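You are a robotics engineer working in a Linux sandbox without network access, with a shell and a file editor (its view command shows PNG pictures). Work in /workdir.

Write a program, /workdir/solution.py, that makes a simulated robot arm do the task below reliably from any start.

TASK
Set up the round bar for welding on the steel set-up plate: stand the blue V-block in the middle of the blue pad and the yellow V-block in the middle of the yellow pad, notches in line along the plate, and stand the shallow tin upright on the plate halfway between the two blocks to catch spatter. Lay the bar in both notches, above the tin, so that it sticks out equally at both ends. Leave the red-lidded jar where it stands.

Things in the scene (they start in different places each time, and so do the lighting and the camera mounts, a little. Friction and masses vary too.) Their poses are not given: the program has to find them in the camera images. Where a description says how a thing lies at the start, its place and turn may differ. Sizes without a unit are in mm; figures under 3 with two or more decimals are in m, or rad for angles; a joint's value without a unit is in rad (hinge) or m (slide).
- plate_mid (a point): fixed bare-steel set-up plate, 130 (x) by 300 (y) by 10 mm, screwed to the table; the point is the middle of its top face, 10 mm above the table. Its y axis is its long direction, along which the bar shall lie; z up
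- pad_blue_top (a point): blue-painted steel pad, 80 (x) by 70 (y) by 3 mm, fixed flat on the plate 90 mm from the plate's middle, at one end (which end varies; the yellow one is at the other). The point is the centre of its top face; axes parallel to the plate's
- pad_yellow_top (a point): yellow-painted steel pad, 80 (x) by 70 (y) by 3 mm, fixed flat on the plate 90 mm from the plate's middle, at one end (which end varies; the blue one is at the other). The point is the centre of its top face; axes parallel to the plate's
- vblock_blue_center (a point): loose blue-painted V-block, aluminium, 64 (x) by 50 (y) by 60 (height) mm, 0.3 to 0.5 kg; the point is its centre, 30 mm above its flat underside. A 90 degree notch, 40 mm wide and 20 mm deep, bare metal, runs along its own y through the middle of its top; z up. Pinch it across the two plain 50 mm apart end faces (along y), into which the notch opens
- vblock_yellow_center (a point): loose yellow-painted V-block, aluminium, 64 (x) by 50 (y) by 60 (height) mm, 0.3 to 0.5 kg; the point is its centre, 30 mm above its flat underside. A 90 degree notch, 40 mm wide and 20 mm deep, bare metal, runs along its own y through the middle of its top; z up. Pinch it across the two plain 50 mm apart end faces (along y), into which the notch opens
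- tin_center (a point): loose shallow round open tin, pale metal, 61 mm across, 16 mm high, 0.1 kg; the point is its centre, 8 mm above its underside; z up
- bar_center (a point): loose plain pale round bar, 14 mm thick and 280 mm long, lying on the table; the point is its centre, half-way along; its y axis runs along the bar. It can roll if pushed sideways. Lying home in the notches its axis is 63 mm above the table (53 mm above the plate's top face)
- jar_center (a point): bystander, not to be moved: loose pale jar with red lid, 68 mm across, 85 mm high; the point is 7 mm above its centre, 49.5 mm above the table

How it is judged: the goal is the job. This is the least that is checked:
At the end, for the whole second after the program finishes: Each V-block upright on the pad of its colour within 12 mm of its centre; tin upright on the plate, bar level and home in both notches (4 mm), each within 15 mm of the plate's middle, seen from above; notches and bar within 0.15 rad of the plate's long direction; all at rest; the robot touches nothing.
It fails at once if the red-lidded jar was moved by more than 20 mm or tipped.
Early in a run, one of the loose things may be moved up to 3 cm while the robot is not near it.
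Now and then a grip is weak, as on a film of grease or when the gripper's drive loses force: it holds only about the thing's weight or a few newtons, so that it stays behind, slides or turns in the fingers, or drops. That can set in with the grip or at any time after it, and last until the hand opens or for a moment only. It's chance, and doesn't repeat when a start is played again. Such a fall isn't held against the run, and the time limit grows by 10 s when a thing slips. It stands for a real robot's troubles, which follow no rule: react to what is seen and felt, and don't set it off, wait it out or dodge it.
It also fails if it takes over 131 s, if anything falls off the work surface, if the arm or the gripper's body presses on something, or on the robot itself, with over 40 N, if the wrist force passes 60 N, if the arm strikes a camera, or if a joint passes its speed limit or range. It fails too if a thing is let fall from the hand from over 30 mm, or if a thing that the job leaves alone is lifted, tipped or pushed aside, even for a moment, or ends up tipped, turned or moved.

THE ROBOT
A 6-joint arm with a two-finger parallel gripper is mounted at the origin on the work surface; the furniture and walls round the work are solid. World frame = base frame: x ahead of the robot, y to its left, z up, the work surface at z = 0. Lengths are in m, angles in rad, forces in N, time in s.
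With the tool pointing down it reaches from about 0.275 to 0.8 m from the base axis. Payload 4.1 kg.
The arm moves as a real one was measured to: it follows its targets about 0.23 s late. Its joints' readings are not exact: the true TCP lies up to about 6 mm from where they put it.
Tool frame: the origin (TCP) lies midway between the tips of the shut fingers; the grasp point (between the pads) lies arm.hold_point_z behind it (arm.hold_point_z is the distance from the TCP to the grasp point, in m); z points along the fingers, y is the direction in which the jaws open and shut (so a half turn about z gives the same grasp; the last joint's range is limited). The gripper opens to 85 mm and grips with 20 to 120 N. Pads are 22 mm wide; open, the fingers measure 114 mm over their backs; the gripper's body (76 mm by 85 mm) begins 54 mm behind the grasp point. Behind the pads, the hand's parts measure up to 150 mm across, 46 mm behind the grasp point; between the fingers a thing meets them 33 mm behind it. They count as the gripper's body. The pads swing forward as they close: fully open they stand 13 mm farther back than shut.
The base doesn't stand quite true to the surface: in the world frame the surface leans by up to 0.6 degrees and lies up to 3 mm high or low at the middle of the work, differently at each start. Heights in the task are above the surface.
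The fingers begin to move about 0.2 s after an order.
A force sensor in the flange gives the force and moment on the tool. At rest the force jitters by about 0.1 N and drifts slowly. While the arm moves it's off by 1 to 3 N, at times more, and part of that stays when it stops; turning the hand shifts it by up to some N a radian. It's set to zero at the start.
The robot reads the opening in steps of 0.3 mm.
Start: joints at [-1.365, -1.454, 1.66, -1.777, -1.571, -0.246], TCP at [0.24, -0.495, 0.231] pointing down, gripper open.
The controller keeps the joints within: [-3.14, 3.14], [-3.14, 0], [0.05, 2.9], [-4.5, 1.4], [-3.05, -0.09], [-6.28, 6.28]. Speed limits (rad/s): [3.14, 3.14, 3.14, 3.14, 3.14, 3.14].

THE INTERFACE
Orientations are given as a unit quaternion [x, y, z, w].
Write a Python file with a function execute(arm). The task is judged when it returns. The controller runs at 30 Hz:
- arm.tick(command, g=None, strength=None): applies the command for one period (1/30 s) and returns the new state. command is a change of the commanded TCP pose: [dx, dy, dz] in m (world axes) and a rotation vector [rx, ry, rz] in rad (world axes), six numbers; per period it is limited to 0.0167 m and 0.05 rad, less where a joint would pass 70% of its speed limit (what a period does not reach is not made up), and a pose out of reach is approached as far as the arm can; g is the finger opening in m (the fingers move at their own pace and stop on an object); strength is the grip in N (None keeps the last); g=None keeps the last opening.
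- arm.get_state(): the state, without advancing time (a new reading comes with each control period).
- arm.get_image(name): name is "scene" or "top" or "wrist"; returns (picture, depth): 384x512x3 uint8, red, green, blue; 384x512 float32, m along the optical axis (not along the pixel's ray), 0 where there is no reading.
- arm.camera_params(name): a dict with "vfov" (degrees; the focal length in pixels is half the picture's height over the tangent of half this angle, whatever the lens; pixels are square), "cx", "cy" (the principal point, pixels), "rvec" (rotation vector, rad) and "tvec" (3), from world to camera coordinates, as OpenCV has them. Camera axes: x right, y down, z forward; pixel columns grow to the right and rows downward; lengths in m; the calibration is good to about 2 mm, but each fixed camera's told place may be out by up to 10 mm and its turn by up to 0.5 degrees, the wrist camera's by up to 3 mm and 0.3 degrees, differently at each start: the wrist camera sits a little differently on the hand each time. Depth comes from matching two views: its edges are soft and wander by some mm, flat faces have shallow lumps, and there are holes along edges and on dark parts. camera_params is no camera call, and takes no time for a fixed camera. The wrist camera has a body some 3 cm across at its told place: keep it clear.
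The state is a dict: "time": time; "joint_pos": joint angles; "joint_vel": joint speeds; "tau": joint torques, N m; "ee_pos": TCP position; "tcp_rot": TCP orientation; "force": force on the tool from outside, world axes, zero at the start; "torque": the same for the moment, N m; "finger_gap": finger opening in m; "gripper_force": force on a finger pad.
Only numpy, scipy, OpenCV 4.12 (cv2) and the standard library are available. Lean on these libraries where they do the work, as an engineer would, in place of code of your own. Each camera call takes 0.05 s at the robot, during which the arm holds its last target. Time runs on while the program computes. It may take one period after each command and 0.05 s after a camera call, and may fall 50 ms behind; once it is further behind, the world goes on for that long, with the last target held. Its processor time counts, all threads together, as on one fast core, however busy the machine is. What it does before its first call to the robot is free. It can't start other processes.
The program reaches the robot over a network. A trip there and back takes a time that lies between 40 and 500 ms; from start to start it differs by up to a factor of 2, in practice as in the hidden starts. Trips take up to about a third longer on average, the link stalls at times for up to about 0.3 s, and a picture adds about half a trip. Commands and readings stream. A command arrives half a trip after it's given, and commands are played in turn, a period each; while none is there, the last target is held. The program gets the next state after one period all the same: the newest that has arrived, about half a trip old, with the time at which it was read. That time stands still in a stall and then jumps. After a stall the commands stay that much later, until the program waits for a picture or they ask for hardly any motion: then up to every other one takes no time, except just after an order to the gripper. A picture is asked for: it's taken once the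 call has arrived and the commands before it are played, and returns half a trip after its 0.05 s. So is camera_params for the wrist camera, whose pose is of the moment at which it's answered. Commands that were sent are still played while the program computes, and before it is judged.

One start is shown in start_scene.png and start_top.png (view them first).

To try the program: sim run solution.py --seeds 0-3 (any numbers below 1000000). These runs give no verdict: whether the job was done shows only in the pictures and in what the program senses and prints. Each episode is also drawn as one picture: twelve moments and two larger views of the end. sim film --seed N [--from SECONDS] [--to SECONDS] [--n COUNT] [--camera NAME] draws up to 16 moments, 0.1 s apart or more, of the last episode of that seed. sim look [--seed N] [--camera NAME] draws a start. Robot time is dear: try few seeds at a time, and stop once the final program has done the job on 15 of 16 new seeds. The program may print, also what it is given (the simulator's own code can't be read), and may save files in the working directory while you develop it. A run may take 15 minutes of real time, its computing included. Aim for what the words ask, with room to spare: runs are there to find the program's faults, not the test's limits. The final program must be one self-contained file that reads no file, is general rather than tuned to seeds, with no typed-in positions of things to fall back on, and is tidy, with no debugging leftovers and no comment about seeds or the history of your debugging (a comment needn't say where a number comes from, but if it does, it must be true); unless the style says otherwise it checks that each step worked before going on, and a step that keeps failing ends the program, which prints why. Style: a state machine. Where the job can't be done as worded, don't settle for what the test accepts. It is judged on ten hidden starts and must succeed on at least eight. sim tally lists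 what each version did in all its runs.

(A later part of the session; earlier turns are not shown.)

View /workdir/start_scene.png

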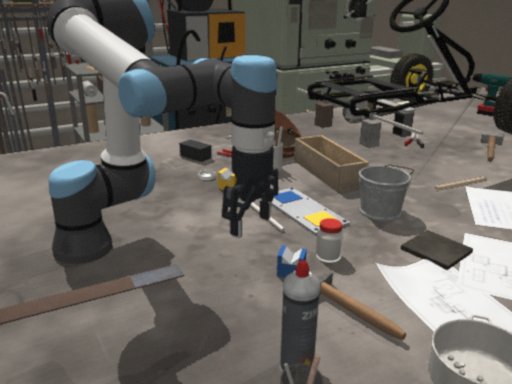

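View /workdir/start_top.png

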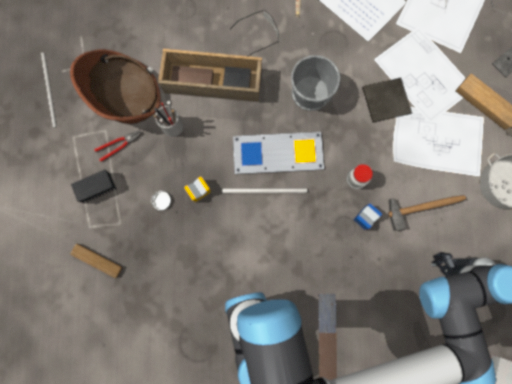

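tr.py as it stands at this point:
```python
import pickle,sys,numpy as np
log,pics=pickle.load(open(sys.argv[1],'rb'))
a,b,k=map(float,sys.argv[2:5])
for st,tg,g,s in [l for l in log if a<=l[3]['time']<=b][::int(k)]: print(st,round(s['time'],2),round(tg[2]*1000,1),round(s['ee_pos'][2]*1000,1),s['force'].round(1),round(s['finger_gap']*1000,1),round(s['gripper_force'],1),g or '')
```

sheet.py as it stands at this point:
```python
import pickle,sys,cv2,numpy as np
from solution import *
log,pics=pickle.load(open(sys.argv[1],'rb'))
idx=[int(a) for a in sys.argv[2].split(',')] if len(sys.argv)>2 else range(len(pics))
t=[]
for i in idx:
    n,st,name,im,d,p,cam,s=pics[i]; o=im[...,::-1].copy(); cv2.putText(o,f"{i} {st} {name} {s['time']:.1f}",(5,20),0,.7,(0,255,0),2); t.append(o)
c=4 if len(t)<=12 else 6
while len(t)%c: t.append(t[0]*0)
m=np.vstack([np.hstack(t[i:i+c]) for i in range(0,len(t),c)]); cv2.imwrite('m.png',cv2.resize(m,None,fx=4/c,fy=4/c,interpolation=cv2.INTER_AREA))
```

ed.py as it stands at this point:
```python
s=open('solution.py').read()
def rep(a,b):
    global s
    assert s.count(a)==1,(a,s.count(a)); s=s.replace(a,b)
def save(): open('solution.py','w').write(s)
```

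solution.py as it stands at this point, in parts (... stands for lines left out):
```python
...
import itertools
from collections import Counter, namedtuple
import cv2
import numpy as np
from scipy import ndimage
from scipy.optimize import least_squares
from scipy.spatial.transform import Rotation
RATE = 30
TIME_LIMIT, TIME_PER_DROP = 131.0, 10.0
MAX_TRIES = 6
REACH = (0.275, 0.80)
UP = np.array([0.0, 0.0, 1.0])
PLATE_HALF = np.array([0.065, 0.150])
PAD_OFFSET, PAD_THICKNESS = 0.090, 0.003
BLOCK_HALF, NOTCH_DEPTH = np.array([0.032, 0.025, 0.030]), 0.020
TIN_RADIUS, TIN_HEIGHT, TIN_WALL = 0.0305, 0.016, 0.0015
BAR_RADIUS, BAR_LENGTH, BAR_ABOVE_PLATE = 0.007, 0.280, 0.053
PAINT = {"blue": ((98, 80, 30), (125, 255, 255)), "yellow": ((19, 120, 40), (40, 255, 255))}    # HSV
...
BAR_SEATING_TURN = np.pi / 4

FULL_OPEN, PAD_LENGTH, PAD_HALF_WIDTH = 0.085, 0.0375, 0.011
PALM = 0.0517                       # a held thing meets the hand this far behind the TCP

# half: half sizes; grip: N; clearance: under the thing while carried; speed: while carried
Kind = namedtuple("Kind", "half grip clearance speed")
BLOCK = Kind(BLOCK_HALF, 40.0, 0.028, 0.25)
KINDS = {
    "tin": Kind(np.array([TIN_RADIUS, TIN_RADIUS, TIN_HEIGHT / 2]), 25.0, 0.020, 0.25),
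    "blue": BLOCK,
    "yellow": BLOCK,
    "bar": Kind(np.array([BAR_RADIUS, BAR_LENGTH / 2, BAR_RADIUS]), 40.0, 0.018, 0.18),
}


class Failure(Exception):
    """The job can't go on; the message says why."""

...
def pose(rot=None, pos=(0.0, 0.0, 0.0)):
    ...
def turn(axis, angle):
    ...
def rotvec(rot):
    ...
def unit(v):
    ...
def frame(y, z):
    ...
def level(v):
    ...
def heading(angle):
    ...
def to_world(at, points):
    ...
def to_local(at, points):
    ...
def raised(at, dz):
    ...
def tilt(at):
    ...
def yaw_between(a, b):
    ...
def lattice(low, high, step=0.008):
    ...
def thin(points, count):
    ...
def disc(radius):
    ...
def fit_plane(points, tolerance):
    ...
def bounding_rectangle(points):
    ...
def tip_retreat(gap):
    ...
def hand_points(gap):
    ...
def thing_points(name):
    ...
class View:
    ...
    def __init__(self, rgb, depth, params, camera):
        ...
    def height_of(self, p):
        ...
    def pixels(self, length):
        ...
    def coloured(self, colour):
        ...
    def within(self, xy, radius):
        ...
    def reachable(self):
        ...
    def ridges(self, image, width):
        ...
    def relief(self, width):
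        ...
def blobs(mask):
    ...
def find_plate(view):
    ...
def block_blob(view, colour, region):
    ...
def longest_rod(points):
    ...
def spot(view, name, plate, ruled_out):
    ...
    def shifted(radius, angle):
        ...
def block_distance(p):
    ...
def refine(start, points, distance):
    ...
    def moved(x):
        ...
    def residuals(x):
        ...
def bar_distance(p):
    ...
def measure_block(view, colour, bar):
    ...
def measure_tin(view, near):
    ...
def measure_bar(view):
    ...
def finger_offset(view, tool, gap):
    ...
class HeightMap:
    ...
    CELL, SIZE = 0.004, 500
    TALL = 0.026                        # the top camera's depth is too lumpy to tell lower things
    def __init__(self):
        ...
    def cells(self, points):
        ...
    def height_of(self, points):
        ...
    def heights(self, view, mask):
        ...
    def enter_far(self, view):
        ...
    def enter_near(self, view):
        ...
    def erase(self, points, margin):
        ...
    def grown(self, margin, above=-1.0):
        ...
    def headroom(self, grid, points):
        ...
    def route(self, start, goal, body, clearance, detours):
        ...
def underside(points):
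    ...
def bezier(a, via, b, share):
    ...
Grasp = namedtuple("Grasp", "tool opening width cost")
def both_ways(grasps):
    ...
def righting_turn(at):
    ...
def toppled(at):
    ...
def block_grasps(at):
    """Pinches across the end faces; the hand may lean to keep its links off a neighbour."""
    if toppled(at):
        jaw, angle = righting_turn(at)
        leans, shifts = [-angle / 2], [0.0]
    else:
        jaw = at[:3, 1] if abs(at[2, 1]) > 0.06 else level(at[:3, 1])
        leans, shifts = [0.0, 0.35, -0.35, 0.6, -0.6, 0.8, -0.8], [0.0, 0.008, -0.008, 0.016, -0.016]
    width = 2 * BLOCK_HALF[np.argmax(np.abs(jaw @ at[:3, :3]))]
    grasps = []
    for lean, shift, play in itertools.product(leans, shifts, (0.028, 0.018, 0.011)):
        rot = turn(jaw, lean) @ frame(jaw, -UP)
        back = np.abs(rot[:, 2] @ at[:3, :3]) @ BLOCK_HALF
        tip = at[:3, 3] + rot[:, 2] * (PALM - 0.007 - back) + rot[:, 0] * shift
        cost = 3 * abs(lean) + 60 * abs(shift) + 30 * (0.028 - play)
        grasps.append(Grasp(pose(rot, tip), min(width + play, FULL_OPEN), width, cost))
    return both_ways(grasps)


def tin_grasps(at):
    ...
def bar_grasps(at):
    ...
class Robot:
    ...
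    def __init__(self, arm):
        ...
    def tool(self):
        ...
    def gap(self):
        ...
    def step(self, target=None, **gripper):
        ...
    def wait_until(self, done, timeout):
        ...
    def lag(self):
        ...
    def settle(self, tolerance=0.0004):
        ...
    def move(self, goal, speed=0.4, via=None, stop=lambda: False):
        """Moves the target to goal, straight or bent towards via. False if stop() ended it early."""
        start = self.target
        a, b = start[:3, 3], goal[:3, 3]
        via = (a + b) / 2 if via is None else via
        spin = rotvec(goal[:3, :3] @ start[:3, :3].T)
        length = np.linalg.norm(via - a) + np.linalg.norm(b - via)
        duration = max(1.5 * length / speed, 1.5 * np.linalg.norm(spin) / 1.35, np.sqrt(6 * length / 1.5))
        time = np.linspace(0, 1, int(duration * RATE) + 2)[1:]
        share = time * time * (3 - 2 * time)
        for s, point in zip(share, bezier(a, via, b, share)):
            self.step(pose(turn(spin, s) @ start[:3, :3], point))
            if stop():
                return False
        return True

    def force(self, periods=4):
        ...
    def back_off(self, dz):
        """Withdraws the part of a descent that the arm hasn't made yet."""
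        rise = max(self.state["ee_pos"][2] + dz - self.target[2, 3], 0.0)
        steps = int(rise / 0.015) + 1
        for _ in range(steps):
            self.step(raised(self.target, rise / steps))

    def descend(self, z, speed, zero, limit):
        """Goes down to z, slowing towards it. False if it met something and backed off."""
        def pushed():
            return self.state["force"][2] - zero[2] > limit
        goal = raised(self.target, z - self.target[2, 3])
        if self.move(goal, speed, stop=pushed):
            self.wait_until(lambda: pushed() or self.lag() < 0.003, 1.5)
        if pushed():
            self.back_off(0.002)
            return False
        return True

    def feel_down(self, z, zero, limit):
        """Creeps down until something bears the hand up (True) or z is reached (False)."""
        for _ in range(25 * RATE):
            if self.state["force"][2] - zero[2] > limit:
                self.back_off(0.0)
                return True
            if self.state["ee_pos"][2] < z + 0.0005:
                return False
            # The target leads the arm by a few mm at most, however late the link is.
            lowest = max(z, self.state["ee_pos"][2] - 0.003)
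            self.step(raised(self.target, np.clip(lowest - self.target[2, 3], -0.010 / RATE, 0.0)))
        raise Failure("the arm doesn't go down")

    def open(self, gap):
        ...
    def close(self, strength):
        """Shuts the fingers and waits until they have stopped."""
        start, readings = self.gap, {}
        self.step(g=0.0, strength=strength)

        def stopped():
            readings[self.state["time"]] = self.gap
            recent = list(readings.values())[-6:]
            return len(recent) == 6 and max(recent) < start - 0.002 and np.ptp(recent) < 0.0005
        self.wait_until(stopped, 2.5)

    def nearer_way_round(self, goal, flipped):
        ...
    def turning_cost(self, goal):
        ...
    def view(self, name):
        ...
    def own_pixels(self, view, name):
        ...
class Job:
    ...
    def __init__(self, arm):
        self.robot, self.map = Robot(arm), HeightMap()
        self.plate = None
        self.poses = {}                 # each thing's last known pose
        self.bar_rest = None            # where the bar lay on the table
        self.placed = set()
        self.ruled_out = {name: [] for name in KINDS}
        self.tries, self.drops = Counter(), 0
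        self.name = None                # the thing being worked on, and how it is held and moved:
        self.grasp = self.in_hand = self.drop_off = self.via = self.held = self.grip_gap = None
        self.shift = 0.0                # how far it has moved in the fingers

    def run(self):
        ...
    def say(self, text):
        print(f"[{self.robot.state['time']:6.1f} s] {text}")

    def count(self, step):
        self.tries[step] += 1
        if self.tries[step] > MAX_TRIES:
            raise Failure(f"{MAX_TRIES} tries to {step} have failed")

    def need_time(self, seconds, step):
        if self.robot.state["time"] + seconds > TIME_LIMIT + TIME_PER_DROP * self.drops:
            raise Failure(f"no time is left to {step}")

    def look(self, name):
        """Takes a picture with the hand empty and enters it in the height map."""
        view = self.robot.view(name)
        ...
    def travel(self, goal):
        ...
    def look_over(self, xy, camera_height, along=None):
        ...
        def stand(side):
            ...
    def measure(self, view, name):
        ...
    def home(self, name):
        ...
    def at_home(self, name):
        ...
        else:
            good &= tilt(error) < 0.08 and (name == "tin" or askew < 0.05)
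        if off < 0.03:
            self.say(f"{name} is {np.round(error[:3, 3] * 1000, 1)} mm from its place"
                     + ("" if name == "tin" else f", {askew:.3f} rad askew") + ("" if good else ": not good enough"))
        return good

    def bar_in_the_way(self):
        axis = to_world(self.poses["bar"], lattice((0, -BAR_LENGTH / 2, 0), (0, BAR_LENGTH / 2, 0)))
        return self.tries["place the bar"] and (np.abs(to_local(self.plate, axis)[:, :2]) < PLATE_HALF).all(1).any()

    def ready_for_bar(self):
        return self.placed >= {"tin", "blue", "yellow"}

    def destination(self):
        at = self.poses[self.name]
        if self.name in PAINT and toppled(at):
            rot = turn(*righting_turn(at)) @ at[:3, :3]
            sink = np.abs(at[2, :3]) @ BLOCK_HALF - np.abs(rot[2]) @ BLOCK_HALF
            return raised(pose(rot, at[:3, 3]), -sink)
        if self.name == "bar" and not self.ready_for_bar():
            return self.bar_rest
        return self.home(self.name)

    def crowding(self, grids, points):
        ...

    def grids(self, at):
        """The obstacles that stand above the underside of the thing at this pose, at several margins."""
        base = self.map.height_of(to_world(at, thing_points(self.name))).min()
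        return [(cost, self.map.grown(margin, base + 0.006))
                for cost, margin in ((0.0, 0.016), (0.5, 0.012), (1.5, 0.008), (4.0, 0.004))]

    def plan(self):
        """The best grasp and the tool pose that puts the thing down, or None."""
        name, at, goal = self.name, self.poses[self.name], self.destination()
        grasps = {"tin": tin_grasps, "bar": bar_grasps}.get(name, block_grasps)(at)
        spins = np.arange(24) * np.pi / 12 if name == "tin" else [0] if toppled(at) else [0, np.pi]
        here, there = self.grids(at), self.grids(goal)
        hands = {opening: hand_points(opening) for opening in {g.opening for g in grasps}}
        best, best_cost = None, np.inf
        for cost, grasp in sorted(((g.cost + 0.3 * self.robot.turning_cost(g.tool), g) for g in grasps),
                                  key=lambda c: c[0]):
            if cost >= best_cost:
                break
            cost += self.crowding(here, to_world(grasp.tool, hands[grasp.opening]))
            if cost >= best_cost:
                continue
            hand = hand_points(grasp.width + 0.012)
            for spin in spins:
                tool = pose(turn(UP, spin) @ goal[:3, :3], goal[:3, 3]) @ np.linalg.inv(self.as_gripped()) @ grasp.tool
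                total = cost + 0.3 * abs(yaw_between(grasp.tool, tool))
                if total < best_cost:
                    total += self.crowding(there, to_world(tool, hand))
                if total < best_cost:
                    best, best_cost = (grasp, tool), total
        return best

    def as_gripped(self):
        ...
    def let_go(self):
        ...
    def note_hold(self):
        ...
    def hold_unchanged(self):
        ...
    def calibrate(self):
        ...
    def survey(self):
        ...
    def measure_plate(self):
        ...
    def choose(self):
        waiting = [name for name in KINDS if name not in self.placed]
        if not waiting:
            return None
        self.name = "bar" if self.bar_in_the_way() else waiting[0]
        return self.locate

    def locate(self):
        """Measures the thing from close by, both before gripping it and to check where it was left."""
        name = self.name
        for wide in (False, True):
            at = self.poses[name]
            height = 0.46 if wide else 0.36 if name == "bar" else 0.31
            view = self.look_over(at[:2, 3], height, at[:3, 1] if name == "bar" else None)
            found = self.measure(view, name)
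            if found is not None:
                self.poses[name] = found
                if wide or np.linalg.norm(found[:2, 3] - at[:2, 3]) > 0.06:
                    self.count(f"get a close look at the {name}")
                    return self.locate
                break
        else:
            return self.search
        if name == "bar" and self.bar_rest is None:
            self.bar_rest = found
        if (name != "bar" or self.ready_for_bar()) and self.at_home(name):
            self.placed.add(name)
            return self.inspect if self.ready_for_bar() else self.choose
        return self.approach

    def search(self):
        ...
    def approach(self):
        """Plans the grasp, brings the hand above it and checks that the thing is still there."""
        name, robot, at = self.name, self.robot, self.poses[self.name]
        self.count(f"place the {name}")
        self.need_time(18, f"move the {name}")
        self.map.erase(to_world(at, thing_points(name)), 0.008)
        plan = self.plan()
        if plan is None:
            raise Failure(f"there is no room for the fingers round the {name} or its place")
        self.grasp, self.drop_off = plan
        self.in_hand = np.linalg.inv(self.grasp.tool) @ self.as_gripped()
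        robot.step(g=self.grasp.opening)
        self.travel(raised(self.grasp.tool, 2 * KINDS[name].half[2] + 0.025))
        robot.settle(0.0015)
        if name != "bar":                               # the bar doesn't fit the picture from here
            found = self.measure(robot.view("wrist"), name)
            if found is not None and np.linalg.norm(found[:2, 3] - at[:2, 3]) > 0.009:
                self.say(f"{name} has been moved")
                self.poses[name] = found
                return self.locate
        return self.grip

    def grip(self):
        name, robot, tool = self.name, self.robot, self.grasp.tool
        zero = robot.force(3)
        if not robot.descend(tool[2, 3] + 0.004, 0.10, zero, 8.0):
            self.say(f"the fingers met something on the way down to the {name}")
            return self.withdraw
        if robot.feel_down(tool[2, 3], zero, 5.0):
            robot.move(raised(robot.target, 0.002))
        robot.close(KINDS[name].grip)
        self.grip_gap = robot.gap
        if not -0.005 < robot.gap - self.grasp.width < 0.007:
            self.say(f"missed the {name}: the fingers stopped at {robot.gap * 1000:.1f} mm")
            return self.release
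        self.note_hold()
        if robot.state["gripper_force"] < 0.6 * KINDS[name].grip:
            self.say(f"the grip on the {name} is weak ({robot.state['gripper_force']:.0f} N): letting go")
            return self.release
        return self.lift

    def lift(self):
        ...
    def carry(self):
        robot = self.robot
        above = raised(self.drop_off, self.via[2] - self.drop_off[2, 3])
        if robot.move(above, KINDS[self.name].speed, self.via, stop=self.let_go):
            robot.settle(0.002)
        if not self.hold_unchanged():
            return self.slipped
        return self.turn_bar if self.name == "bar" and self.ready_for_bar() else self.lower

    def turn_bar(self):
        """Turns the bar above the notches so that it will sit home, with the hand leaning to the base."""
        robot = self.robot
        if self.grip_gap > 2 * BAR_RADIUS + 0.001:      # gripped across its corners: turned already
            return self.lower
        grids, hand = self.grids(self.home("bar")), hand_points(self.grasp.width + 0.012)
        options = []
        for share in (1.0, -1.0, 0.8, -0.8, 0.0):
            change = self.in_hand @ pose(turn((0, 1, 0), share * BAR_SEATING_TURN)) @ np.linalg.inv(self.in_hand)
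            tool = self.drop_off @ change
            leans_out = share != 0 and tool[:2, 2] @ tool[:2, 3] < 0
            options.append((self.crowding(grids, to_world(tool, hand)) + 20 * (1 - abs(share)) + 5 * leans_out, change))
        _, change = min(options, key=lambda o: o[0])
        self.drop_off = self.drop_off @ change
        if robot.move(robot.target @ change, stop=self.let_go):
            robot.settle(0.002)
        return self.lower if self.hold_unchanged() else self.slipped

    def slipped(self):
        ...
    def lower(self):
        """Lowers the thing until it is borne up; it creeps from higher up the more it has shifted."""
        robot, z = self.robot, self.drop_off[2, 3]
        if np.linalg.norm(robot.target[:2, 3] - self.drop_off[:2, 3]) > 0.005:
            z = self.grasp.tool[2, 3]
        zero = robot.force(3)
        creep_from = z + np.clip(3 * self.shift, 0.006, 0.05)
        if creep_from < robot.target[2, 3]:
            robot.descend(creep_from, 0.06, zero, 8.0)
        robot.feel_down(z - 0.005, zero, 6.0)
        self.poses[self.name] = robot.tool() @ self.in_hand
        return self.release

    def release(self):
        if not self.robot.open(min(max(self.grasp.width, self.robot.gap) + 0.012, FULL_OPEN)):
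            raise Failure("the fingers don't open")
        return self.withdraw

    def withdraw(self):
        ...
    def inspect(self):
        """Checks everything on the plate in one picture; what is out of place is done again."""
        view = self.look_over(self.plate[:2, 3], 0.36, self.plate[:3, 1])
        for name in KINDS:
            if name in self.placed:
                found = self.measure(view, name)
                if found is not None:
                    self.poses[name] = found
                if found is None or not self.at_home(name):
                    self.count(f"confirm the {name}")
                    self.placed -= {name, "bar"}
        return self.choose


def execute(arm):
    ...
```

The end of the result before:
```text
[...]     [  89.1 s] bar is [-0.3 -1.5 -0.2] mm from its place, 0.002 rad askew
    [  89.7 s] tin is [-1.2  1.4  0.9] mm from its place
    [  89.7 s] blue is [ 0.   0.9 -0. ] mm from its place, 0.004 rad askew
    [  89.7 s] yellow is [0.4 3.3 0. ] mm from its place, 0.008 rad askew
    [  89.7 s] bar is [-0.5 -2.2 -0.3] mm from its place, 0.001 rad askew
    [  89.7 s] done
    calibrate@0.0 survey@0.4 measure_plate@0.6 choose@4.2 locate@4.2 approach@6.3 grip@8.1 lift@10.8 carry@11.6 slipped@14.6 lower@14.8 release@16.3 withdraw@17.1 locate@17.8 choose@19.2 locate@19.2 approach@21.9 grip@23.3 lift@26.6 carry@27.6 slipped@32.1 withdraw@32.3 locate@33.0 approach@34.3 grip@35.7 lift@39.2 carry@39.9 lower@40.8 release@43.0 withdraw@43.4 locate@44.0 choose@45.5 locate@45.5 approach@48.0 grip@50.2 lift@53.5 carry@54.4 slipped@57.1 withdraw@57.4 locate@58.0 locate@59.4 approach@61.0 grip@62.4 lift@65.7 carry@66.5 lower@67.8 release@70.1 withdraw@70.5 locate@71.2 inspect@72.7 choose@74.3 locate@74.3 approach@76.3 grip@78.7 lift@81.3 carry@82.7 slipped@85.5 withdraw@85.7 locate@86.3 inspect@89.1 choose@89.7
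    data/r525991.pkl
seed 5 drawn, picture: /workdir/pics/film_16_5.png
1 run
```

```bash
cd /workdir; python3 tr.py data/r525991.pkl 13.4 17.1 4; python3 sheet.py data/r524164.pkl 6,7,8,10,19,21,22,23,25,28,30,32
```

View /workdir/m.png

```text
carry 13.42 34.8 34.7 [-2.3 -3.9 -1. ] 59.2 27.1 
carry 13.56 34.8 34.7 [-2.4 -3.6  0.1] 59.2 27.1 
carry 13.68 34.8 34.7 [-2.4 -4.  -0. ] 66.3 0.0 
carry 13.82 34.8 34.8 [-2.  -3.7 -0.1] 73.0 0.0 
carry 13.96 34.8 34.8 [-2.3 -3.4  0.6] 73.0 0.0 
carry 14.07 34.8 34.8 [-2.4 -3.8  0.4] 73.0 0.0 
carry 14.22 34.8 34.8 [-2.7 -3.5  0.3] 73.0 0.0 
carry 14.35 34.8 34.8 [-2.3 -3.1 -0.2] 73.0 0.0 
carry 14.47 34.8 34.8 [-2.4 -3.5 -0.1] 62.6 0.0 
carry 14.62 34.8 34.8 [-2.5 -3.4  0.1] 41.2 0.0 
slipped 14.74 34.8 34.8 [-2.4 -3.2 -0.2] 22.3 0.0 
lower 14.89 34.8 34.8 [-2.3 -3.7  0.2] 0.6 0.0 
lower 15.01 34.1 34.8 [-2.5 -3.1  0.2] 0.0 0.0 
lower 15.15 32.8 34.7 [-2.4 -3.3  0. ] 0.0 0.0 
lower 15.26 31.5 34.2 [-2.9 -3.2  0.2] 0.0 0.0 
lower 15.42 31.2 33.0 [-2.2 -3.4 -0.3] 0.0 0.0 
lower 15.55 29.9 32.0 [-2.2 -3.5  0.1] 0.0 0.0 
lower 15.68 28.6 31.2 [-2.3 -3.8  0.1] 0.0 0.0 
lower 15.82 27.7 30.0 [-2.2 -3.7  0.4] 0.0 0.0 
lower 15.95 26.5 29.0 [-2.8 -3.4  0.3] 0.0 0.0 
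lower 16.08 25.6 27.9 [-2.2 -3.6  0.6] 0.0 0.0 
lower 16.21 24.4 27.0 [-3.2 -4.7  4.9] 0.0 1.9 
release 16.35 26.9 26.6 [-5.2 -4.7 13.9] -0.0 6.1 
release 16.48 26.9 26.6 [-4.3 -4.3 13.9] -0.0 6.2 
release 16.6 26.9 26.9 [-1.4 -1.5  6.6] 0.6 3.2 
release 16.74 26.9 27.2 [-2.1 -2.2  3.8] 20.9 1.7 
release 16.89 26.9 26.9 [-2.9 -3.6  4.4] 43.1 2.0 
release 17.02 26.9 26.9 [-2.7 -4.   0.8] 62.9 0.0
```

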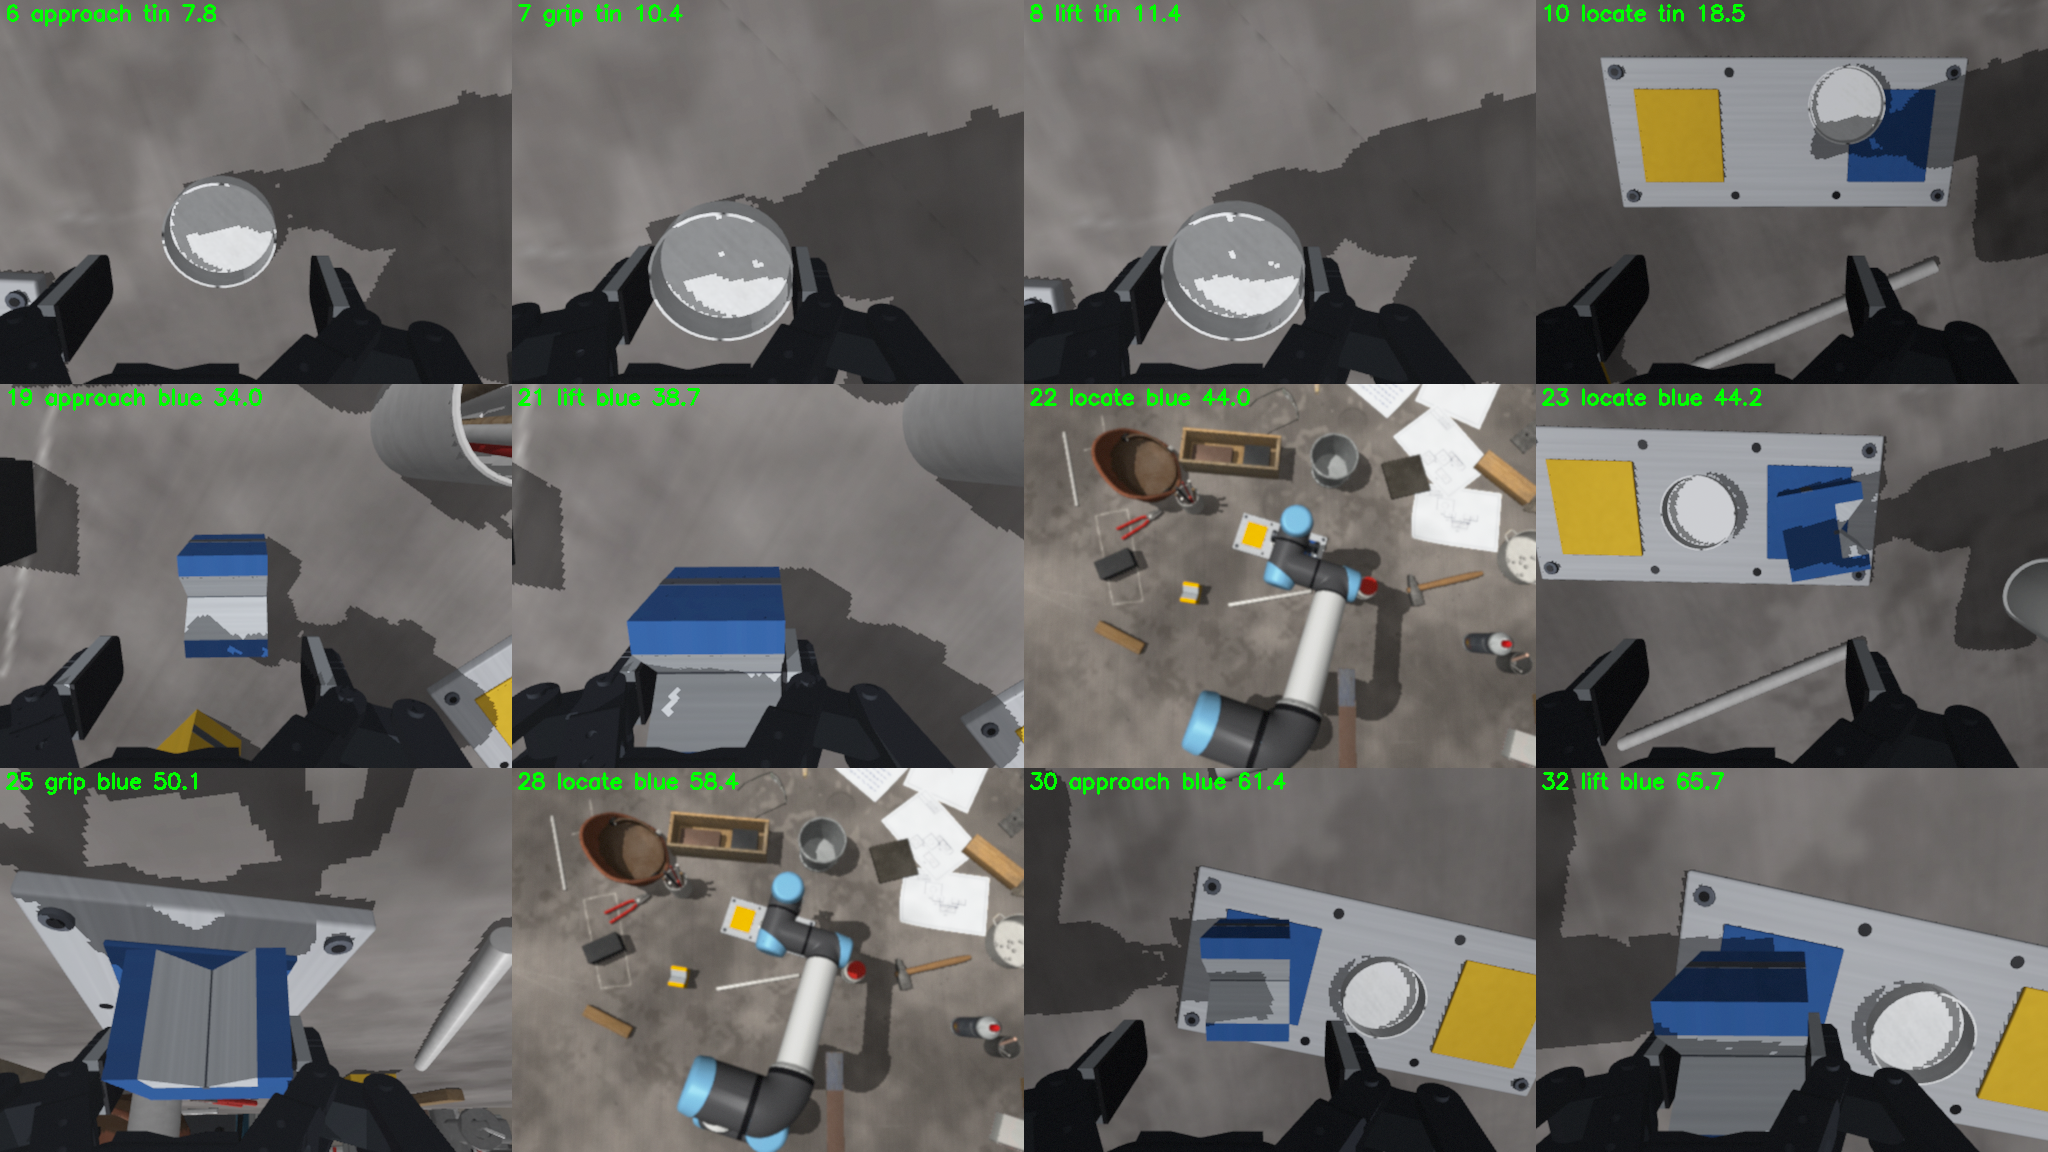

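```bash
cd /workdir; python3 - <<'E'
from ed import *
import ed
rep("BLOCK = Kind(BLOCK_HALF, 40.0, 0.028, 0.25)","BLOCK = Kind(BLOCK_HALF, 26.0, 0.028, 0.20)")
rep("TIN_HEIGHT / 2]), 25.0, 0.020, 0.25)","TIN_HEIGHT / 2]), 24.0, 0.020, 0.25)")
rep("BAR_RADIUS]), 40.0, 0.018, 0.18)","BAR_RADIUS]), 35.0, 0.018, 0.18)")
rep("leans, shifts = [-angle / 2], [0.0]","leans, shifts = -angle / 2 + np.array([0.0, 0.2, -0.2]), [0.0, 0.008, -0.008]")
rep("cost = 3 * abs(lean) +","cost = 3 * abs(lean - leans[0]) +")
rep('''    def descend(self, z, speed, zero, limit):
        """Goes down to z, slowing towards it. False if it met something and backed off."""
        def pushed():
            return self.state["force"][2] - zero[2] > limit
        goal = raised(self.target, z - self.target[2, 3])
        if self.move(goal, speed, stop=pushed):
            self.wait_until(lambda: pushed() or self.lag() < 0.003, 1.5)
        if pushed():
''','''    def contact_test(self, limit):
        """A test for an upward push of over limit. The sensor drifts, so it is zeroed here."""
        zero = self.force(3)[2]
        return lambda: self.state["force"][2] - zero > limit

    def descend(self, z, speed, stop):
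        """Goes down to z, slowing towards it. False if it backed off because of stop()."""
        if self.move(raised(self.target, z - self.target[2, 3]), speed, stop=stop):
            self.wait_until(lambda: stop() or self.lag() < 0.003, 1.5)
        if stop():
''')
rep('''    def feel_down(self, z, zero, limit):
        """Creeps down until something bears the hand up (True) or z is reached (False)."""''','''    def feel_down(self, z, stop):
        """Creeps down until stop() holds (True) or z is reached (False)."""''')
rep('''            if self.state["force"][2] - zero[2] > limit:
''','''            if stop():
''')
rep('''        """Shuts the fingers and waits until they have stopped."""
        start, readings = self.gap, {}
        self.step(g=0.0, strength=strength)

        def stopped():
            readings[self.state["time"]] = self.gap
            recent = list(readings.values())[-6:]
            return len(recent) == 6 and max(recent) < start - 0.002 and np.ptp(recent) < 0.0005
        self.wait_until(stopped, 2.5)''','''        start = self.gap
        self.step(g=0.0, strength=strength)
        self.wait_until(lambda: self.gap < start - 0.002, 1.5)
        self.wait_for_fingers()

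    def wait_for_fingers(self):
        readings = {}                   # by time, as a stalled link repeats its last reading

        def stopped():
            readings[self.state["time"]] = self.gap
            recent = list(readings.values())[-6:]
            return len(recent) == 6 and np.ptp(recent) < 0.0005
        self.wait_until(stopped, 2.5)''')
rep('''        zero = robot.force(3)
        if not robot.descend(tool[2, 3] + 0.004, 0.10, zero, 8.0):''','''        touched = robot.contact_test(6.0)
        if not robot.descend(tool[2, 3] + 0.004, 0.10, touched):''')
rep("robot.feel_down(tool[2, 3], zero, 5.0)","robot.feel_down(tool[2, 3], touched)")
rep("< 0.6 * KINDS[name].grip","< 0.7 * KINDS[name].grip")
rep('''        robot.settle(0.002)
        robot.force(6)
        if robot.gap < 0.005:''','''        robot.settle(0.002)
        robot.wait_for_fingers()
        self.grip_gap = robot.gap
        if robot.gap < 0.005:''')
rep('''        zero = robot.force(3)
        creep_from''','''        touched = robot.contact_test(6.0)

        def stop():
            return touched() or self.let_go()
        creep_from''')
rep('''robot.descend(creep_from, 0.06, zero, 8.0)
        robot.feel_down(z - 0.005, zero, 6.0)
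        self.poses[self.name] = robot.tool() @ self.in_hand
        return self.release''','''robot.descend(creep_from, 0.06, stop)
            robot.force(6)
        robot.feel_down(z - 0.005, stop)
        self.poses[self.name] = robot.tool() @ self.in_hand
        if self.let_go():
            self.shift = np.inf
            return self.slipped
        return self.release''')
rep('''robot.descend(creep_from, 0.06, stop)
            robot.force(6)
''','''robot.descend(creep_from, 0.06, stop)
''')
# parking and time
rep("        self.bar_rest = None            # where the bar lay on the table\n","        self.rest = {}                  # where it first lay, to put it out of the way\n")
rep('''        if name == "bar" and self.bar_rest is None:
            self.bar_rest = found
''','''        self.rest.setdefault(name, found)
''')
rep("return self.bar_rest",'return self.rest["bar"]')
rep('''    def bar_in_the_way(self):
        axis = to_world(self.poses["bar"], lattice((0, -BAR_LENGTH / 2, 0), (0, BAR_LENGTH / 2, 0)))
        return self.tries["place the bar"] and (np.abs(to_local(self.plate, axis)[:, :2]) < PLATE_HALF).all(1).any()
''','''    def left_on_plate(self, name):
        points = to_local(self.plate, to_world(self.poses[name], thing_points(name)))
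        return self.tries[f"place the {name}"] > 0 and (np.abs(points[:, :2]) < PLATE_HALF).all(1).any()
''')
rep('"bar" if self.bar_in_the_way() else','"bar" if self.left_on_plate("bar") else')
rep('''    def plan(self):
        """The best grasp and the tool pose that puts the thing down, or None."""
        name, at, goal = self.name, self.poses[self.name], self.destination()
''','''    def plan(self, goal):
        """The best grasp and the tool pose that puts the thing down at goal, or None."""
        name, at = self.name, self.poses[self.name]
''')
rep('''        hands = {opening''','''        if name != "bar" and np.isinf(self.crowding(there, to_world(goal, thing_points(name)))):
            return None
        hands = {opening''')
rep('''        self.need_time(18, f"move the {name}")
''','''        if name == "bar" and not self.ready_for_bar():
            self.need_time(45, "take the bar off, put the rest right and lay it again")
        self.need_time(13, f"move the {name}")
''')
rep('''        plan = self.plan()
        if plan is None:
            raise Failure(f"there is no room for the fingers round the {name} or its place")
''','''        plan = self.plan(self.destination())
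        if plan is None and self.left_on_plate(name) and not toppled(at):
            plan = self.plan(self.rest[name])
        if plan is None:
            self.say(f"no room for the hand at the {name} or its place")
            self.postponed = name
            self.placed.clear()         # something may have been knocked into the way
            return self.choose
''')
rep('''        self.name = "bar" if self.left_on_plate("bar") else waiting[0]
''','''        others = [name for name in waiting if name not in (self.postponed, "bar")]
        self.name = "bar" if self.left_on_plate("bar") else (others or waiting)[0]
''')
rep("        self.placed = set()\n","        self.placed = set()\n        self.postponed = None           # a thing that was hemmed in and waits for the others\n")
rep('''    def need_time(self, seconds, step):
        if self.robot.state["time"] + seconds > TIME_LIMIT + TIME_PER_DROP * self.drops:''','''    def need_time(self, seconds, step, most_drops=np.inf):
        if self.robot.state["time"] + seconds > TIME_LIMIT + TIME_PER_DROP * min(self.drops, most_drops):''')
rep('''            raise Failure("the fingers don't open")
        return self.withdraw
''','''            raise Failure("the fingers don't open")
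        return self.withdraw
''')
rep('''via=out)
        return self.locate''','''via=out)
        if self.name == "bar" and robot.gap > BAR_RADIUS and self.at_home_by_feel():
            robot.settle(0.01)
            self.need_time(7, "check the bar, which has been laid in the notches", most_drops=1)
        return self.locate''')
rep('''robot.gap > BAR_RADIUS and self.at_home_by_feel():
            robot.settle(0.01)
''','''np.linalg.norm(self.poses["bar"][:3, 3] - self.home("bar")[:3, 3]) < 0.005:
''')
rep('''                found = self.measure(view, name)
                if found is not None:
                    self.poses[name] = found
                if found is None or not self.at_home(name):
                    self.count(f"confirm the {name}")
                    self.placed -= {name, "bar"}''','''                found = self.measure(view, name)
                if found is not None:
                    self.poses[name] = found
                if found is None or not self.at_home(name):
                    self.count(f"confirm the {name}")
                    if self.tries[f"confirm the {name}"] == 1:      # look twice before undoing anything
                        return self.inspect
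                    self.placed -= {name, "bar"}''')
save()
E
sed -n '/^class Job/,$p' solution.py
```

```text
class Job:
    """The state machine: each state is a method that returns the next one (None at the end)."""

    def __init__(self, arm):
        self.robot, self.map = Robot(arm), HeightMap()
        self.plate = None
        self.poses = {}                 # each thing's last known pose
        self.rest = {}                  # where it first lay, to put it out of the way
        self.placed = set()
        self.postponed = None           # a thing that was hemmed in and waits for the others
        self.ruled_out = {name: [] for name in KINDS}
        self.tries, self.drops = Counter(), 0
        self.name = None                # the thing being worked on, and how it is held and moved:
        self.grasp = self.in_hand = self.drop_off = self.via = self.held = self.grip_gap = None
        self.shift = 0.0                # how far it has moved in the fingers

    def run(self):
        state = self.calibrate
        try:
            while state:
                state = state()
            self.say("done: everything was seen in its place")
        except Failure as why:
            self.say(f"giving up in state '{state.__name__}': {why}")

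    # ---- helpers

    def say(self, text):
        print(f"[{self.robot.state['time']:6.1f} s] {text}")

    def count(self, step):
        self.tries[step] += 1
        if self.tries[step] > MAX_TRIES:
            raise Failure(f"{MAX_TRIES} tries to {step} have failed")

    def need_time(self, seconds, step, most_drops=np.inf):
        if self.robot.state["time"] + seconds > TIME_LIMIT + TIME_PER_DROP * min(self.drops, most_drops):
            raise Failure(f"no time is left to {step}")

    def look(self, name):
        """Takes a picture with the hand empty and enters it in the height map."""
        view = self.robot.view(name)
        own = self.robot.own_pixels(view, name)
        view.valid &= ~own
        view.firm &= ~own
        if name == "top":
            self.map.enter_far(view)
        else:
            self.map.enter_near(view)
        return view

    def travel(self, goal):
        """Takes the empty hand to goal, over whatever is in the way."""
        robot = self.robot
        via = self.map.route(robot.target, goal, hand_points(FULL_OPEN), 0.02, detours=())
        start, end = (raised(at, max(via[2] - at[2, 3], 0.0)) for at in (robot.target, goal))
        robot.move(start)
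        robot.move(end, via=np.append(via[:2], (start[2, 3] + end[2, 3]) / 2))
        robot.move(goal)

    def look_over(self, xy, camera_height, along=None):
        """A wrist picture of a place, with the picture's long side along the given direction."""
        self.need_time(5, "take another look")
        robot = self.robot
        jaw = level(robot.target[:3, 1] if along is None else along)

        def stand(side):
            rot = frame(side * jaw, -UP)
            camera = np.append(xy, camera_height) + 0.13 * camera_height * rot[:, 0]
            tcp = camera - rot @ robot.mount[:3, 3]
            radius = np.hypot(*tcp[:2])
            tcp[:2] *= np.clip(radius, REACH[0] + 0.02, REACH[1] - 0.03) / radius
            return pose(rot, tcp)
        robot.step(g=FULL_OPEN)
        self.travel(robot.nearer_way_round(stand(1), stand(-1)))
        robot.settle(0.01)
        self.look("top")
        robot.settle()
        return self.look("wrist")

    def measure(self, view, name):
        if name == "bar":
            at, whole = measure_bar(view)
            if at is not None and not whole:
                self.poses[name] = at
            return at if whole else None
        if name == "tin":
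            return measure_tin(view, self.poses[name][:2, 3])
        return measure_block(view, name, self.poses["bar"])

    def home(self, name):
        """Where a thing belongs."""
        if name == "bar":
            blue, yellow = self.poses["blue"][:3, 3], self.poses["yellow"][:3, 3]
            middle = np.append((blue + yellow)[:2] / 2, self.plate[2, 3] + BAR_ABOVE_PLATE)
            return pose(frame(blue - yellow, UP), middle)
        if name == "tin":
            return self.plate @ pose(pos=(0, 0, TIN_HEIGHT / 2))
        side = 1 if name == "blue" else -1
        return self.plate @ pose(pos=(0, side * PAD_OFFSET, PAD_THICKNESS + BLOCK_HALF[2]))

    def at_home(self, name):
        error = np.linalg.inv(self.home(name)) @ self.poses[name]
        off, askew = np.hypot(*error[:2, 3]), np.arccos(min(abs(error[1, 1]), 1.0))
        good = off < 0.008 and abs(error[2, 3]) < (0.0028 if name == "bar" else 0.004)
        if name == "bar":
            good &= askew < 0.03 and abs(error[2, 1]) < 0.02
        else:
            good &= tilt(error) < 0.08 and (name == "tin" or askew < 0.05)
        if off < 0.03:
            self.say(f"{name} is {np.round(error[:3, 3] * 1000, 1)} mm from its place"
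                     + ("" if name == "tin" else f", {askew:.3f} rad askew") + ("" if good else ": not good enough"))
        return good

    def left_on_plate(self, name):
        points = to_local(self.plate, to_world(self.poses[name], thing_points(name)))
        return self.tries[f"place the {name}"] > 0 and (np.abs(points[:, :2]) < PLATE_HALF).all(1).any()

    def ready_for_bar(self):
        return self.placed >= {"tin", "blue", "yellow"}

    def destination(self):
        at = self.poses[self.name]
        if self.name in PAINT and toppled(at):
            rot = turn(*righting_turn(at)) @ at[:3, :3]
            sink = np.abs(at[2, :3]) @ BLOCK_HALF - np.abs(rot[2]) @ BLOCK_HALF
            return raised(pose(rot, at[:3, 3]), -sink)
        if self.name == "bar" and not self.ready_for_bar():
            return self.rest["bar"]
        return self.home(self.name)

    def crowding(self, grids, points):
        """A cost that grows as the free space round the points shrinks; infinite if there is none."""
        for cost, grid in grids:
            if self.map.headroom(grid, points) > 0.002:
                return cost
        return np.inf

    def grids(self, at):
        """The obstacles that stand above the underside of the thing at this pose, at several margins."""
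        base = self.map.height_of(to_world(at, thing_points(self.name))).min()
        return [(cost, self.map.grown(margin, base + 0.006))
                for cost, margin in ((0.0, 0.016), (0.5, 0.012), (1.5, 0.008), (4.0, 0.004))]

    def plan(self, goal):
        """The best grasp and the tool pose that puts the thing down at goal, or None."""
        name, at = self.name, self.poses[self.name]
        grasps = {"tin": tin_grasps, "bar": bar_grasps}.get(name, block_grasps)(at)
        spins = np.arange(24) * np.pi / 12 if name == "tin" else [0] if toppled(at) else [0, np.pi]
        here, there = self.grids(at), self.grids(goal)
        if name != "bar" and np.isinf(self.crowding(there, to_world(goal, thing_points(name)))):
            return None
        hands = {opening: hand_points(opening) for opening in {g.opening for g in grasps}}
        best, best_cost = None, np.inf
        for cost, grasp in sorted(((g.cost + 0.3 * self.robot.turning_cost(g.tool), g) for g in grasps),
                                  key=lambda c: c[0]):
            if cost >= best_cost:
                break
            cost += self.crowding(here, to_world(grasp.tool, hands[grasp.opening]))
            if cost >= best_cost:
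                continue
            hand = hand_points(grasp.width + 0.012)
            for spin in spins:
                tool = pose(turn(UP, spin) @ goal[:3, :3], goal[:3, 3]) @ np.linalg.inv(self.as_gripped()) @ grasp.tool
                total = cost + 0.3 * abs(yaw_between(grasp.tool, tool))
                if total < best_cost:
                    total += self.crowding(there, to_world(tool, hand))
                if total < best_cost:
                    best, best_cost = (grasp, tool), total
        return best

    def as_gripped(self):
        """The thing's pose for the grasp, rid of tilts so small that they are errors of measurement."""
        at = self.poses[self.name]
        if self.name == "bar" or tilt(at) > 0.06:
            return at
        return pose(frame(level(at[:3, 1]), UP), at[:3, 3])

    def let_go(self):
        return abs(self.robot.gap - self.grip_gap) > 0.004

    def note_hold(self):
        """Remembers the pixels and depths of the gripped thing; allows for a block gripped off centre."""
        view = self.robot.view("wrist")
        local = to_local(self.robot.tool() @ self.in_hand, view.points)
        if self.name == "tin":
            on_it = (np.hypot(local[..., 0], local[..., 1]) < TIN_RADIUS - 0.005) & (np.abs(local[..., 2]) < 0.012)
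        elif self.name == "bar":
            on_it = (bar_distance(local) < 0.003) & (np.abs(local[..., 0]) < 0.005) & (local[..., 2] > 0.001)
        else:
            on_it = (block_distance(local) < 0.003) & (view.points[..., 2] > self.poses[self.name][2, 3] - 0.015)
            points = to_local(self.robot.tool(), view.points[on_it & view.firm])
            points = points[np.abs(points[:, 1]) < self.grasp.width / 2 - 0.005]
            if len(points) > 300:
                seen, _ = refine(self.in_hand, thin(points, 600), block_distance)
                offset = np.clip(seen[:3, 3] - self.in_hand[:3, 3], -0.004, 0.004) * (1, 0, 1)
                self.in_hand[:3, 3] += offset
                self.drop_off = self.drop_off @ pose(pos=-offset)
        self.held = (on_it & view.firm, view.depth)

    def hold_unchanged(self):
        """Whether the thing is still in the fingers as it was gripped, by feel and by sight."""
        self.shift = np.inf
        if not self.let_go():
            (mask, before), depth = self.held, self.robot.arm.get_image("wrist")[1]
            change = np.abs(depth - before)[mask & (depth > 0)]
            if len(change) > 50:
                self.shift = np.percentile(change, 85)
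        return self.shift < 0.003

    # ---- states

    def calibrate(self):
        robot = self.robot
        robot.mount[:3, 3] -= finger_offset(robot.view("wrist"), robot.tool(), robot.gap)
        return self.survey

    def survey(self):
        self.count("find the plate and the loose things")
        view = self.look("top")
        self.plate = find_plate(view)
        if self.plate is None:
            return self.survey
        self.poses = {name: spot(view, name, self.plate, []) for name in KINDS}
        missing = [name for name, at in self.poses.items() if at is None]
        if missing:
            self.say(f"not seen: {', '.join(missing)}")
            return self.survey
        return self.measure_plate

    def measure_plate(self):
        self.count("measure the plate")
        plate = find_plate(self.look_over(self.plate[:2, 3], 0.35, self.plate[:3, 1]))
        if plate is None:
            return self.measure_plate
        # Both cameras have now seen the plate, which shows how far the top one is out.
        shift = plate[:3, 3] - self.plate[:3, 3]
        for at in (self.robot.top_camera, *self.poses.values()):
            at[:3, 3] += shift
        self.plate = plate
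        return self.choose

    def choose(self):
        waiting = [name for name in KINDS if name not in self.placed]
        if not waiting:
            return None
        others = [name for name in waiting if name not in (self.postponed, "bar")]
        self.name = "bar" if self.left_on_plate("bar") else (others or waiting)[0]
        return self.locate

    def locate(self):
        """Measures the thing from close by, both before gripping it and to check where it was left."""
        name = self.name
        for wide in (False, True):
            at = self.poses[name]
            height = 0.46 if wide else 0.36 if name == "bar" else 0.31
            view = self.look_over(at[:2, 3], height, at[:3, 1] if name == "bar" else None)
            found = self.measure(view, name)
            if found is not None:
                self.poses[name] = found
                if wide or np.linalg.norm(found[:2, 3] - at[:2, 3]) > 0.06:
                    self.count(f"get a close look at the {name}")
                    return self.locate
                break
        else:
            return self.search
        self.rest.setdefault(name, found)
        if (name != "bar" or self.ready_for_bar()) and self.at_home(name):
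            self.placed.add(name)
            return self.inspect if self.ready_for_bar() else self.choose
        return self.approach

    def search(self):
        """Swings the arm aside and looks for a lost thing with the top camera."""
        name, robot = self.name, self.robot
        self.count(f"find the {name}")
        self.say(f"{name} isn't where it was expected")
        self.ruled_out[name] = self.ruled_out[name][-1:] + [self.poses[name][:2, 3]]
        side = np.copysign(1.25, robot.target[1, 3]) * (-1) ** (self.tries[f"find the {name}"] + 1)
        for bearing in (side / 2, side):
            self.travel(pose(frame(level(robot.target[:3, 1]), -UP), 0.45 * heading(bearing) + 0.3 * UP))
        robot.settle(0.005)
        found = spot(self.look("top"), name, self.plate, self.ruled_out[name][:-1])
        if found is None:
            return self.search
        self.poses[name] = found
        return self.locate

    def approach(self):
        """Plans the grasp, brings the hand above it and checks that the thing is still there."""
        name, robot, at = self.name, self.robot, self.poses[self.name]
        self.count(f"place the {name}")
        if name == "bar" and not self.ready_for_bar():
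            self.need_time(45, "take the bar off, put the rest right and lay it again")
        self.need_time(13, f"move the {name}")
        self.map.erase(to_world(at, thing_points(name)), 0.008)
        plan = self.plan(self.destination())
        if plan is None and self.left_on_plate(name) and not toppled(at):
            plan = self.plan(self.rest[name])
        if plan is None:
            self.say(f"no room for the hand at the {name} or its place")
            self.postponed = name
            self.placed.clear()         # something may have been knocked into the way
            return self.choose
        self.grasp, self.drop_off = plan
        self.in_hand = np.linalg.inv(self.grasp.tool) @ self.as_gripped()
        robot.step(g=self.grasp.opening)
        self.travel(raised(self.grasp.tool, 2 * KINDS[name].half[2] + 0.025))
        robot.settle(0.0015)
        if name != "bar":                               # the bar doesn't fit the picture from here
            found = self.measure(robot.view("wrist"), name)
            if found is not None and np.linalg.norm(found[:2, 3] - at[:2, 3]) > 0.009:
                self.say(f"{name} has been moved")
                self.poses[name] = found
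                return self.locate
        return self.grip

    def grip(self):
        name, robot, tool = self.name, self.robot, self.grasp.tool
        touched = robot.contact_test(6.0)
        if not robot.descend(tool[2, 3] + 0.004, 0.10, touched):
            self.say(f"the fingers met something on the way down to the {name}")
            return self.withdraw
        if robot.feel_down(tool[2, 3], touched):
            robot.move(raised(robot.target, 0.002))
        robot.close(KINDS[name].grip)
        self.grip_gap = robot.gap
        if not -0.005 < robot.gap - self.grasp.width < 0.007:
            self.say(f"missed the {name}: the fingers stopped at {robot.gap * 1000:.1f} mm")
            return self.release
        self.note_hold()
        if robot.state["gripper_force"] < 0.7 * KINDS[name].grip:
            self.say(f"the grip on the {name} is weak ({robot.state['gripper_force']:.0f} N): letting go")
            return self.release
        return self.lift

    def lift(self):
        robot, kind = self.robot, KINDS[self.name]
        body = np.vstack([hand_points(self.grasp.width), to_world(self.in_hand, thing_points(self.name))])
        start = robot.target
        self.via = self.map.route(start, self.drop_off, body, kind.clearance, detours=(0.12, 0.24, 0.36))
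        self.via[2] = max(self.via[2], max(start[2, 3], self.drop_off[2, 3]) + kind.clearance)
        if robot.move(raised(start, self.via[2] - start[2, 3]), 0.15, stop=self.let_go):
            robot.settle(0.003)
        if self.hold_unchanged():
            return self.carry
        self.drop_off = start
        return self.slipped

    def carry(self):
        robot = self.robot
        above = raised(self.drop_off, self.via[2] - self.drop_off[2, 3])
        if robot.move(above, KINDS[self.name].speed, self.via, stop=self.let_go):
            robot.settle(0.002)
        if not self.hold_unchanged():
            return self.slipped
        return self.turn_bar if self.name == "bar" and self.ready_for_bar() else self.lower

    def turn_bar(self):
        """Turns the bar above the notches so that it will sit home, with the hand leaning to the base."""
        robot = self.robot
        if self.grip_gap > 2 * BAR_RADIUS + 0.001:      # gripped across its corners: turned already
            return self.lower
        grids, hand = self.grids(self.home("bar")), hand_points(self.grasp.width + 0.012)
        options = []
        for share in (1.0, -1.0, 0.8, -0.8, 0.0):
            change = self.in_hand @ pose(turn((0, 1, 0), share * BAR_SEATING_TURN)) @ np.linalg.inv(self.in_hand)
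            tool = self.drop_off @ change
            leans_out = share != 0 and tool[:2, 2] @ tool[:2, 3] < 0
            options.append((self.crowding(grids, to_world(tool, hand)) + 20 * (1 - abs(share)) + 5 * leans_out, change))
        _, change = min(options, key=lambda o: o[0])
        self.drop_off = self.drop_off @ change
        if robot.move(robot.target @ change, stop=self.let_go):
            robot.settle(0.002)
        return self.lower if self.hold_unchanged() else self.slipped

    def slipped(self):
        """The thing has left the fingers or shifted in them."""
        robot, name = self.robot, self.name
        self.poses[name] = robot.tool() @ self.in_hand
        robot.settle(0.002)
        robot.wait_for_fingers()
        self.grip_gap = robot.gap
        if robot.gap < 0.005:
            self.drops += 1
            self.say(f"{name} has slipped out of the fingers")
            return self.withdraw
        self.say(f"{name} has shifted in the fingers: setting it down")
        return self.lower

    def lower(self):
        """Lowers the thing until it is borne up; it creeps from higher up the more it has shifted."""
        robot, z = self.robot, self.drop_off[2, 3]
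        if np.linalg.norm(robot.target[:2, 3] - self.drop_off[:2, 3]) > 0.005:
            z = self.grasp.tool[2, 3]
        touched = robot.contact_test(6.0)

        def stop():
            return touched() or self.let_go()
        creep_from = z + np.clip(3 * self.shift, 0.006, 0.05)
        if creep_from < robot.target[2, 3]:
            robot.descend(creep_from, 0.06, stop)
        robot.feel_down(z - 0.005, stop)
        self.poses[self.name] = robot.tool() @ self.in_hand
        if self.let_go():
            self.shift = np.inf
            return self.slipped
        return self.release

    def release(self):
        if not self.robot.open(min(max(self.grasp.width, self.robot.gap) + 0.012, FULL_OPEN)):
            raise Failure("the fingers don't open")
        return self.withdraw

    def withdraw(self):
        """Draws the fingers out along their pads, then rises."""
        robot = self.robot
        rot, tcp = robot.target[:3, :3], robot.target[:3, 3]
        out = tcp + 0.03 * frame(rot[:, 1], UP)[:, 2]
        robot.move(pose(rot, out + 0.055 * UP), 0.2, via=out)
        if self.name == "bar" and np.linalg.norm(self.poses["bar"][:3, 3] - self.home("bar")[:3, 3]) < 0.005:
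            self.need_time(7, "check the bar, which has been laid in the notches", most_drops=1)
        return self.locate

    def inspect(self):
        """Checks everything on the plate in one picture; what is out of place is done again."""
        view = self.look_over(self.plate[:2, 3], 0.36, self.plate[:3, 1])
        for name in KINDS:
            if name in self.placed:
                found = self.measure(view, name)
                if found is not None:
                    self.poses[name] = found
                if found is None or not self.at_home(name):
                    self.count(f"confirm the {name}")
                    if self.tries[f"confirm the {name}"] == 1:      # look twice before undoing anything
                        return self.inspect
                    self.placed -= {name, "bar"}
        return self.choose


def execute(arm):
    Job(arm).run()
```

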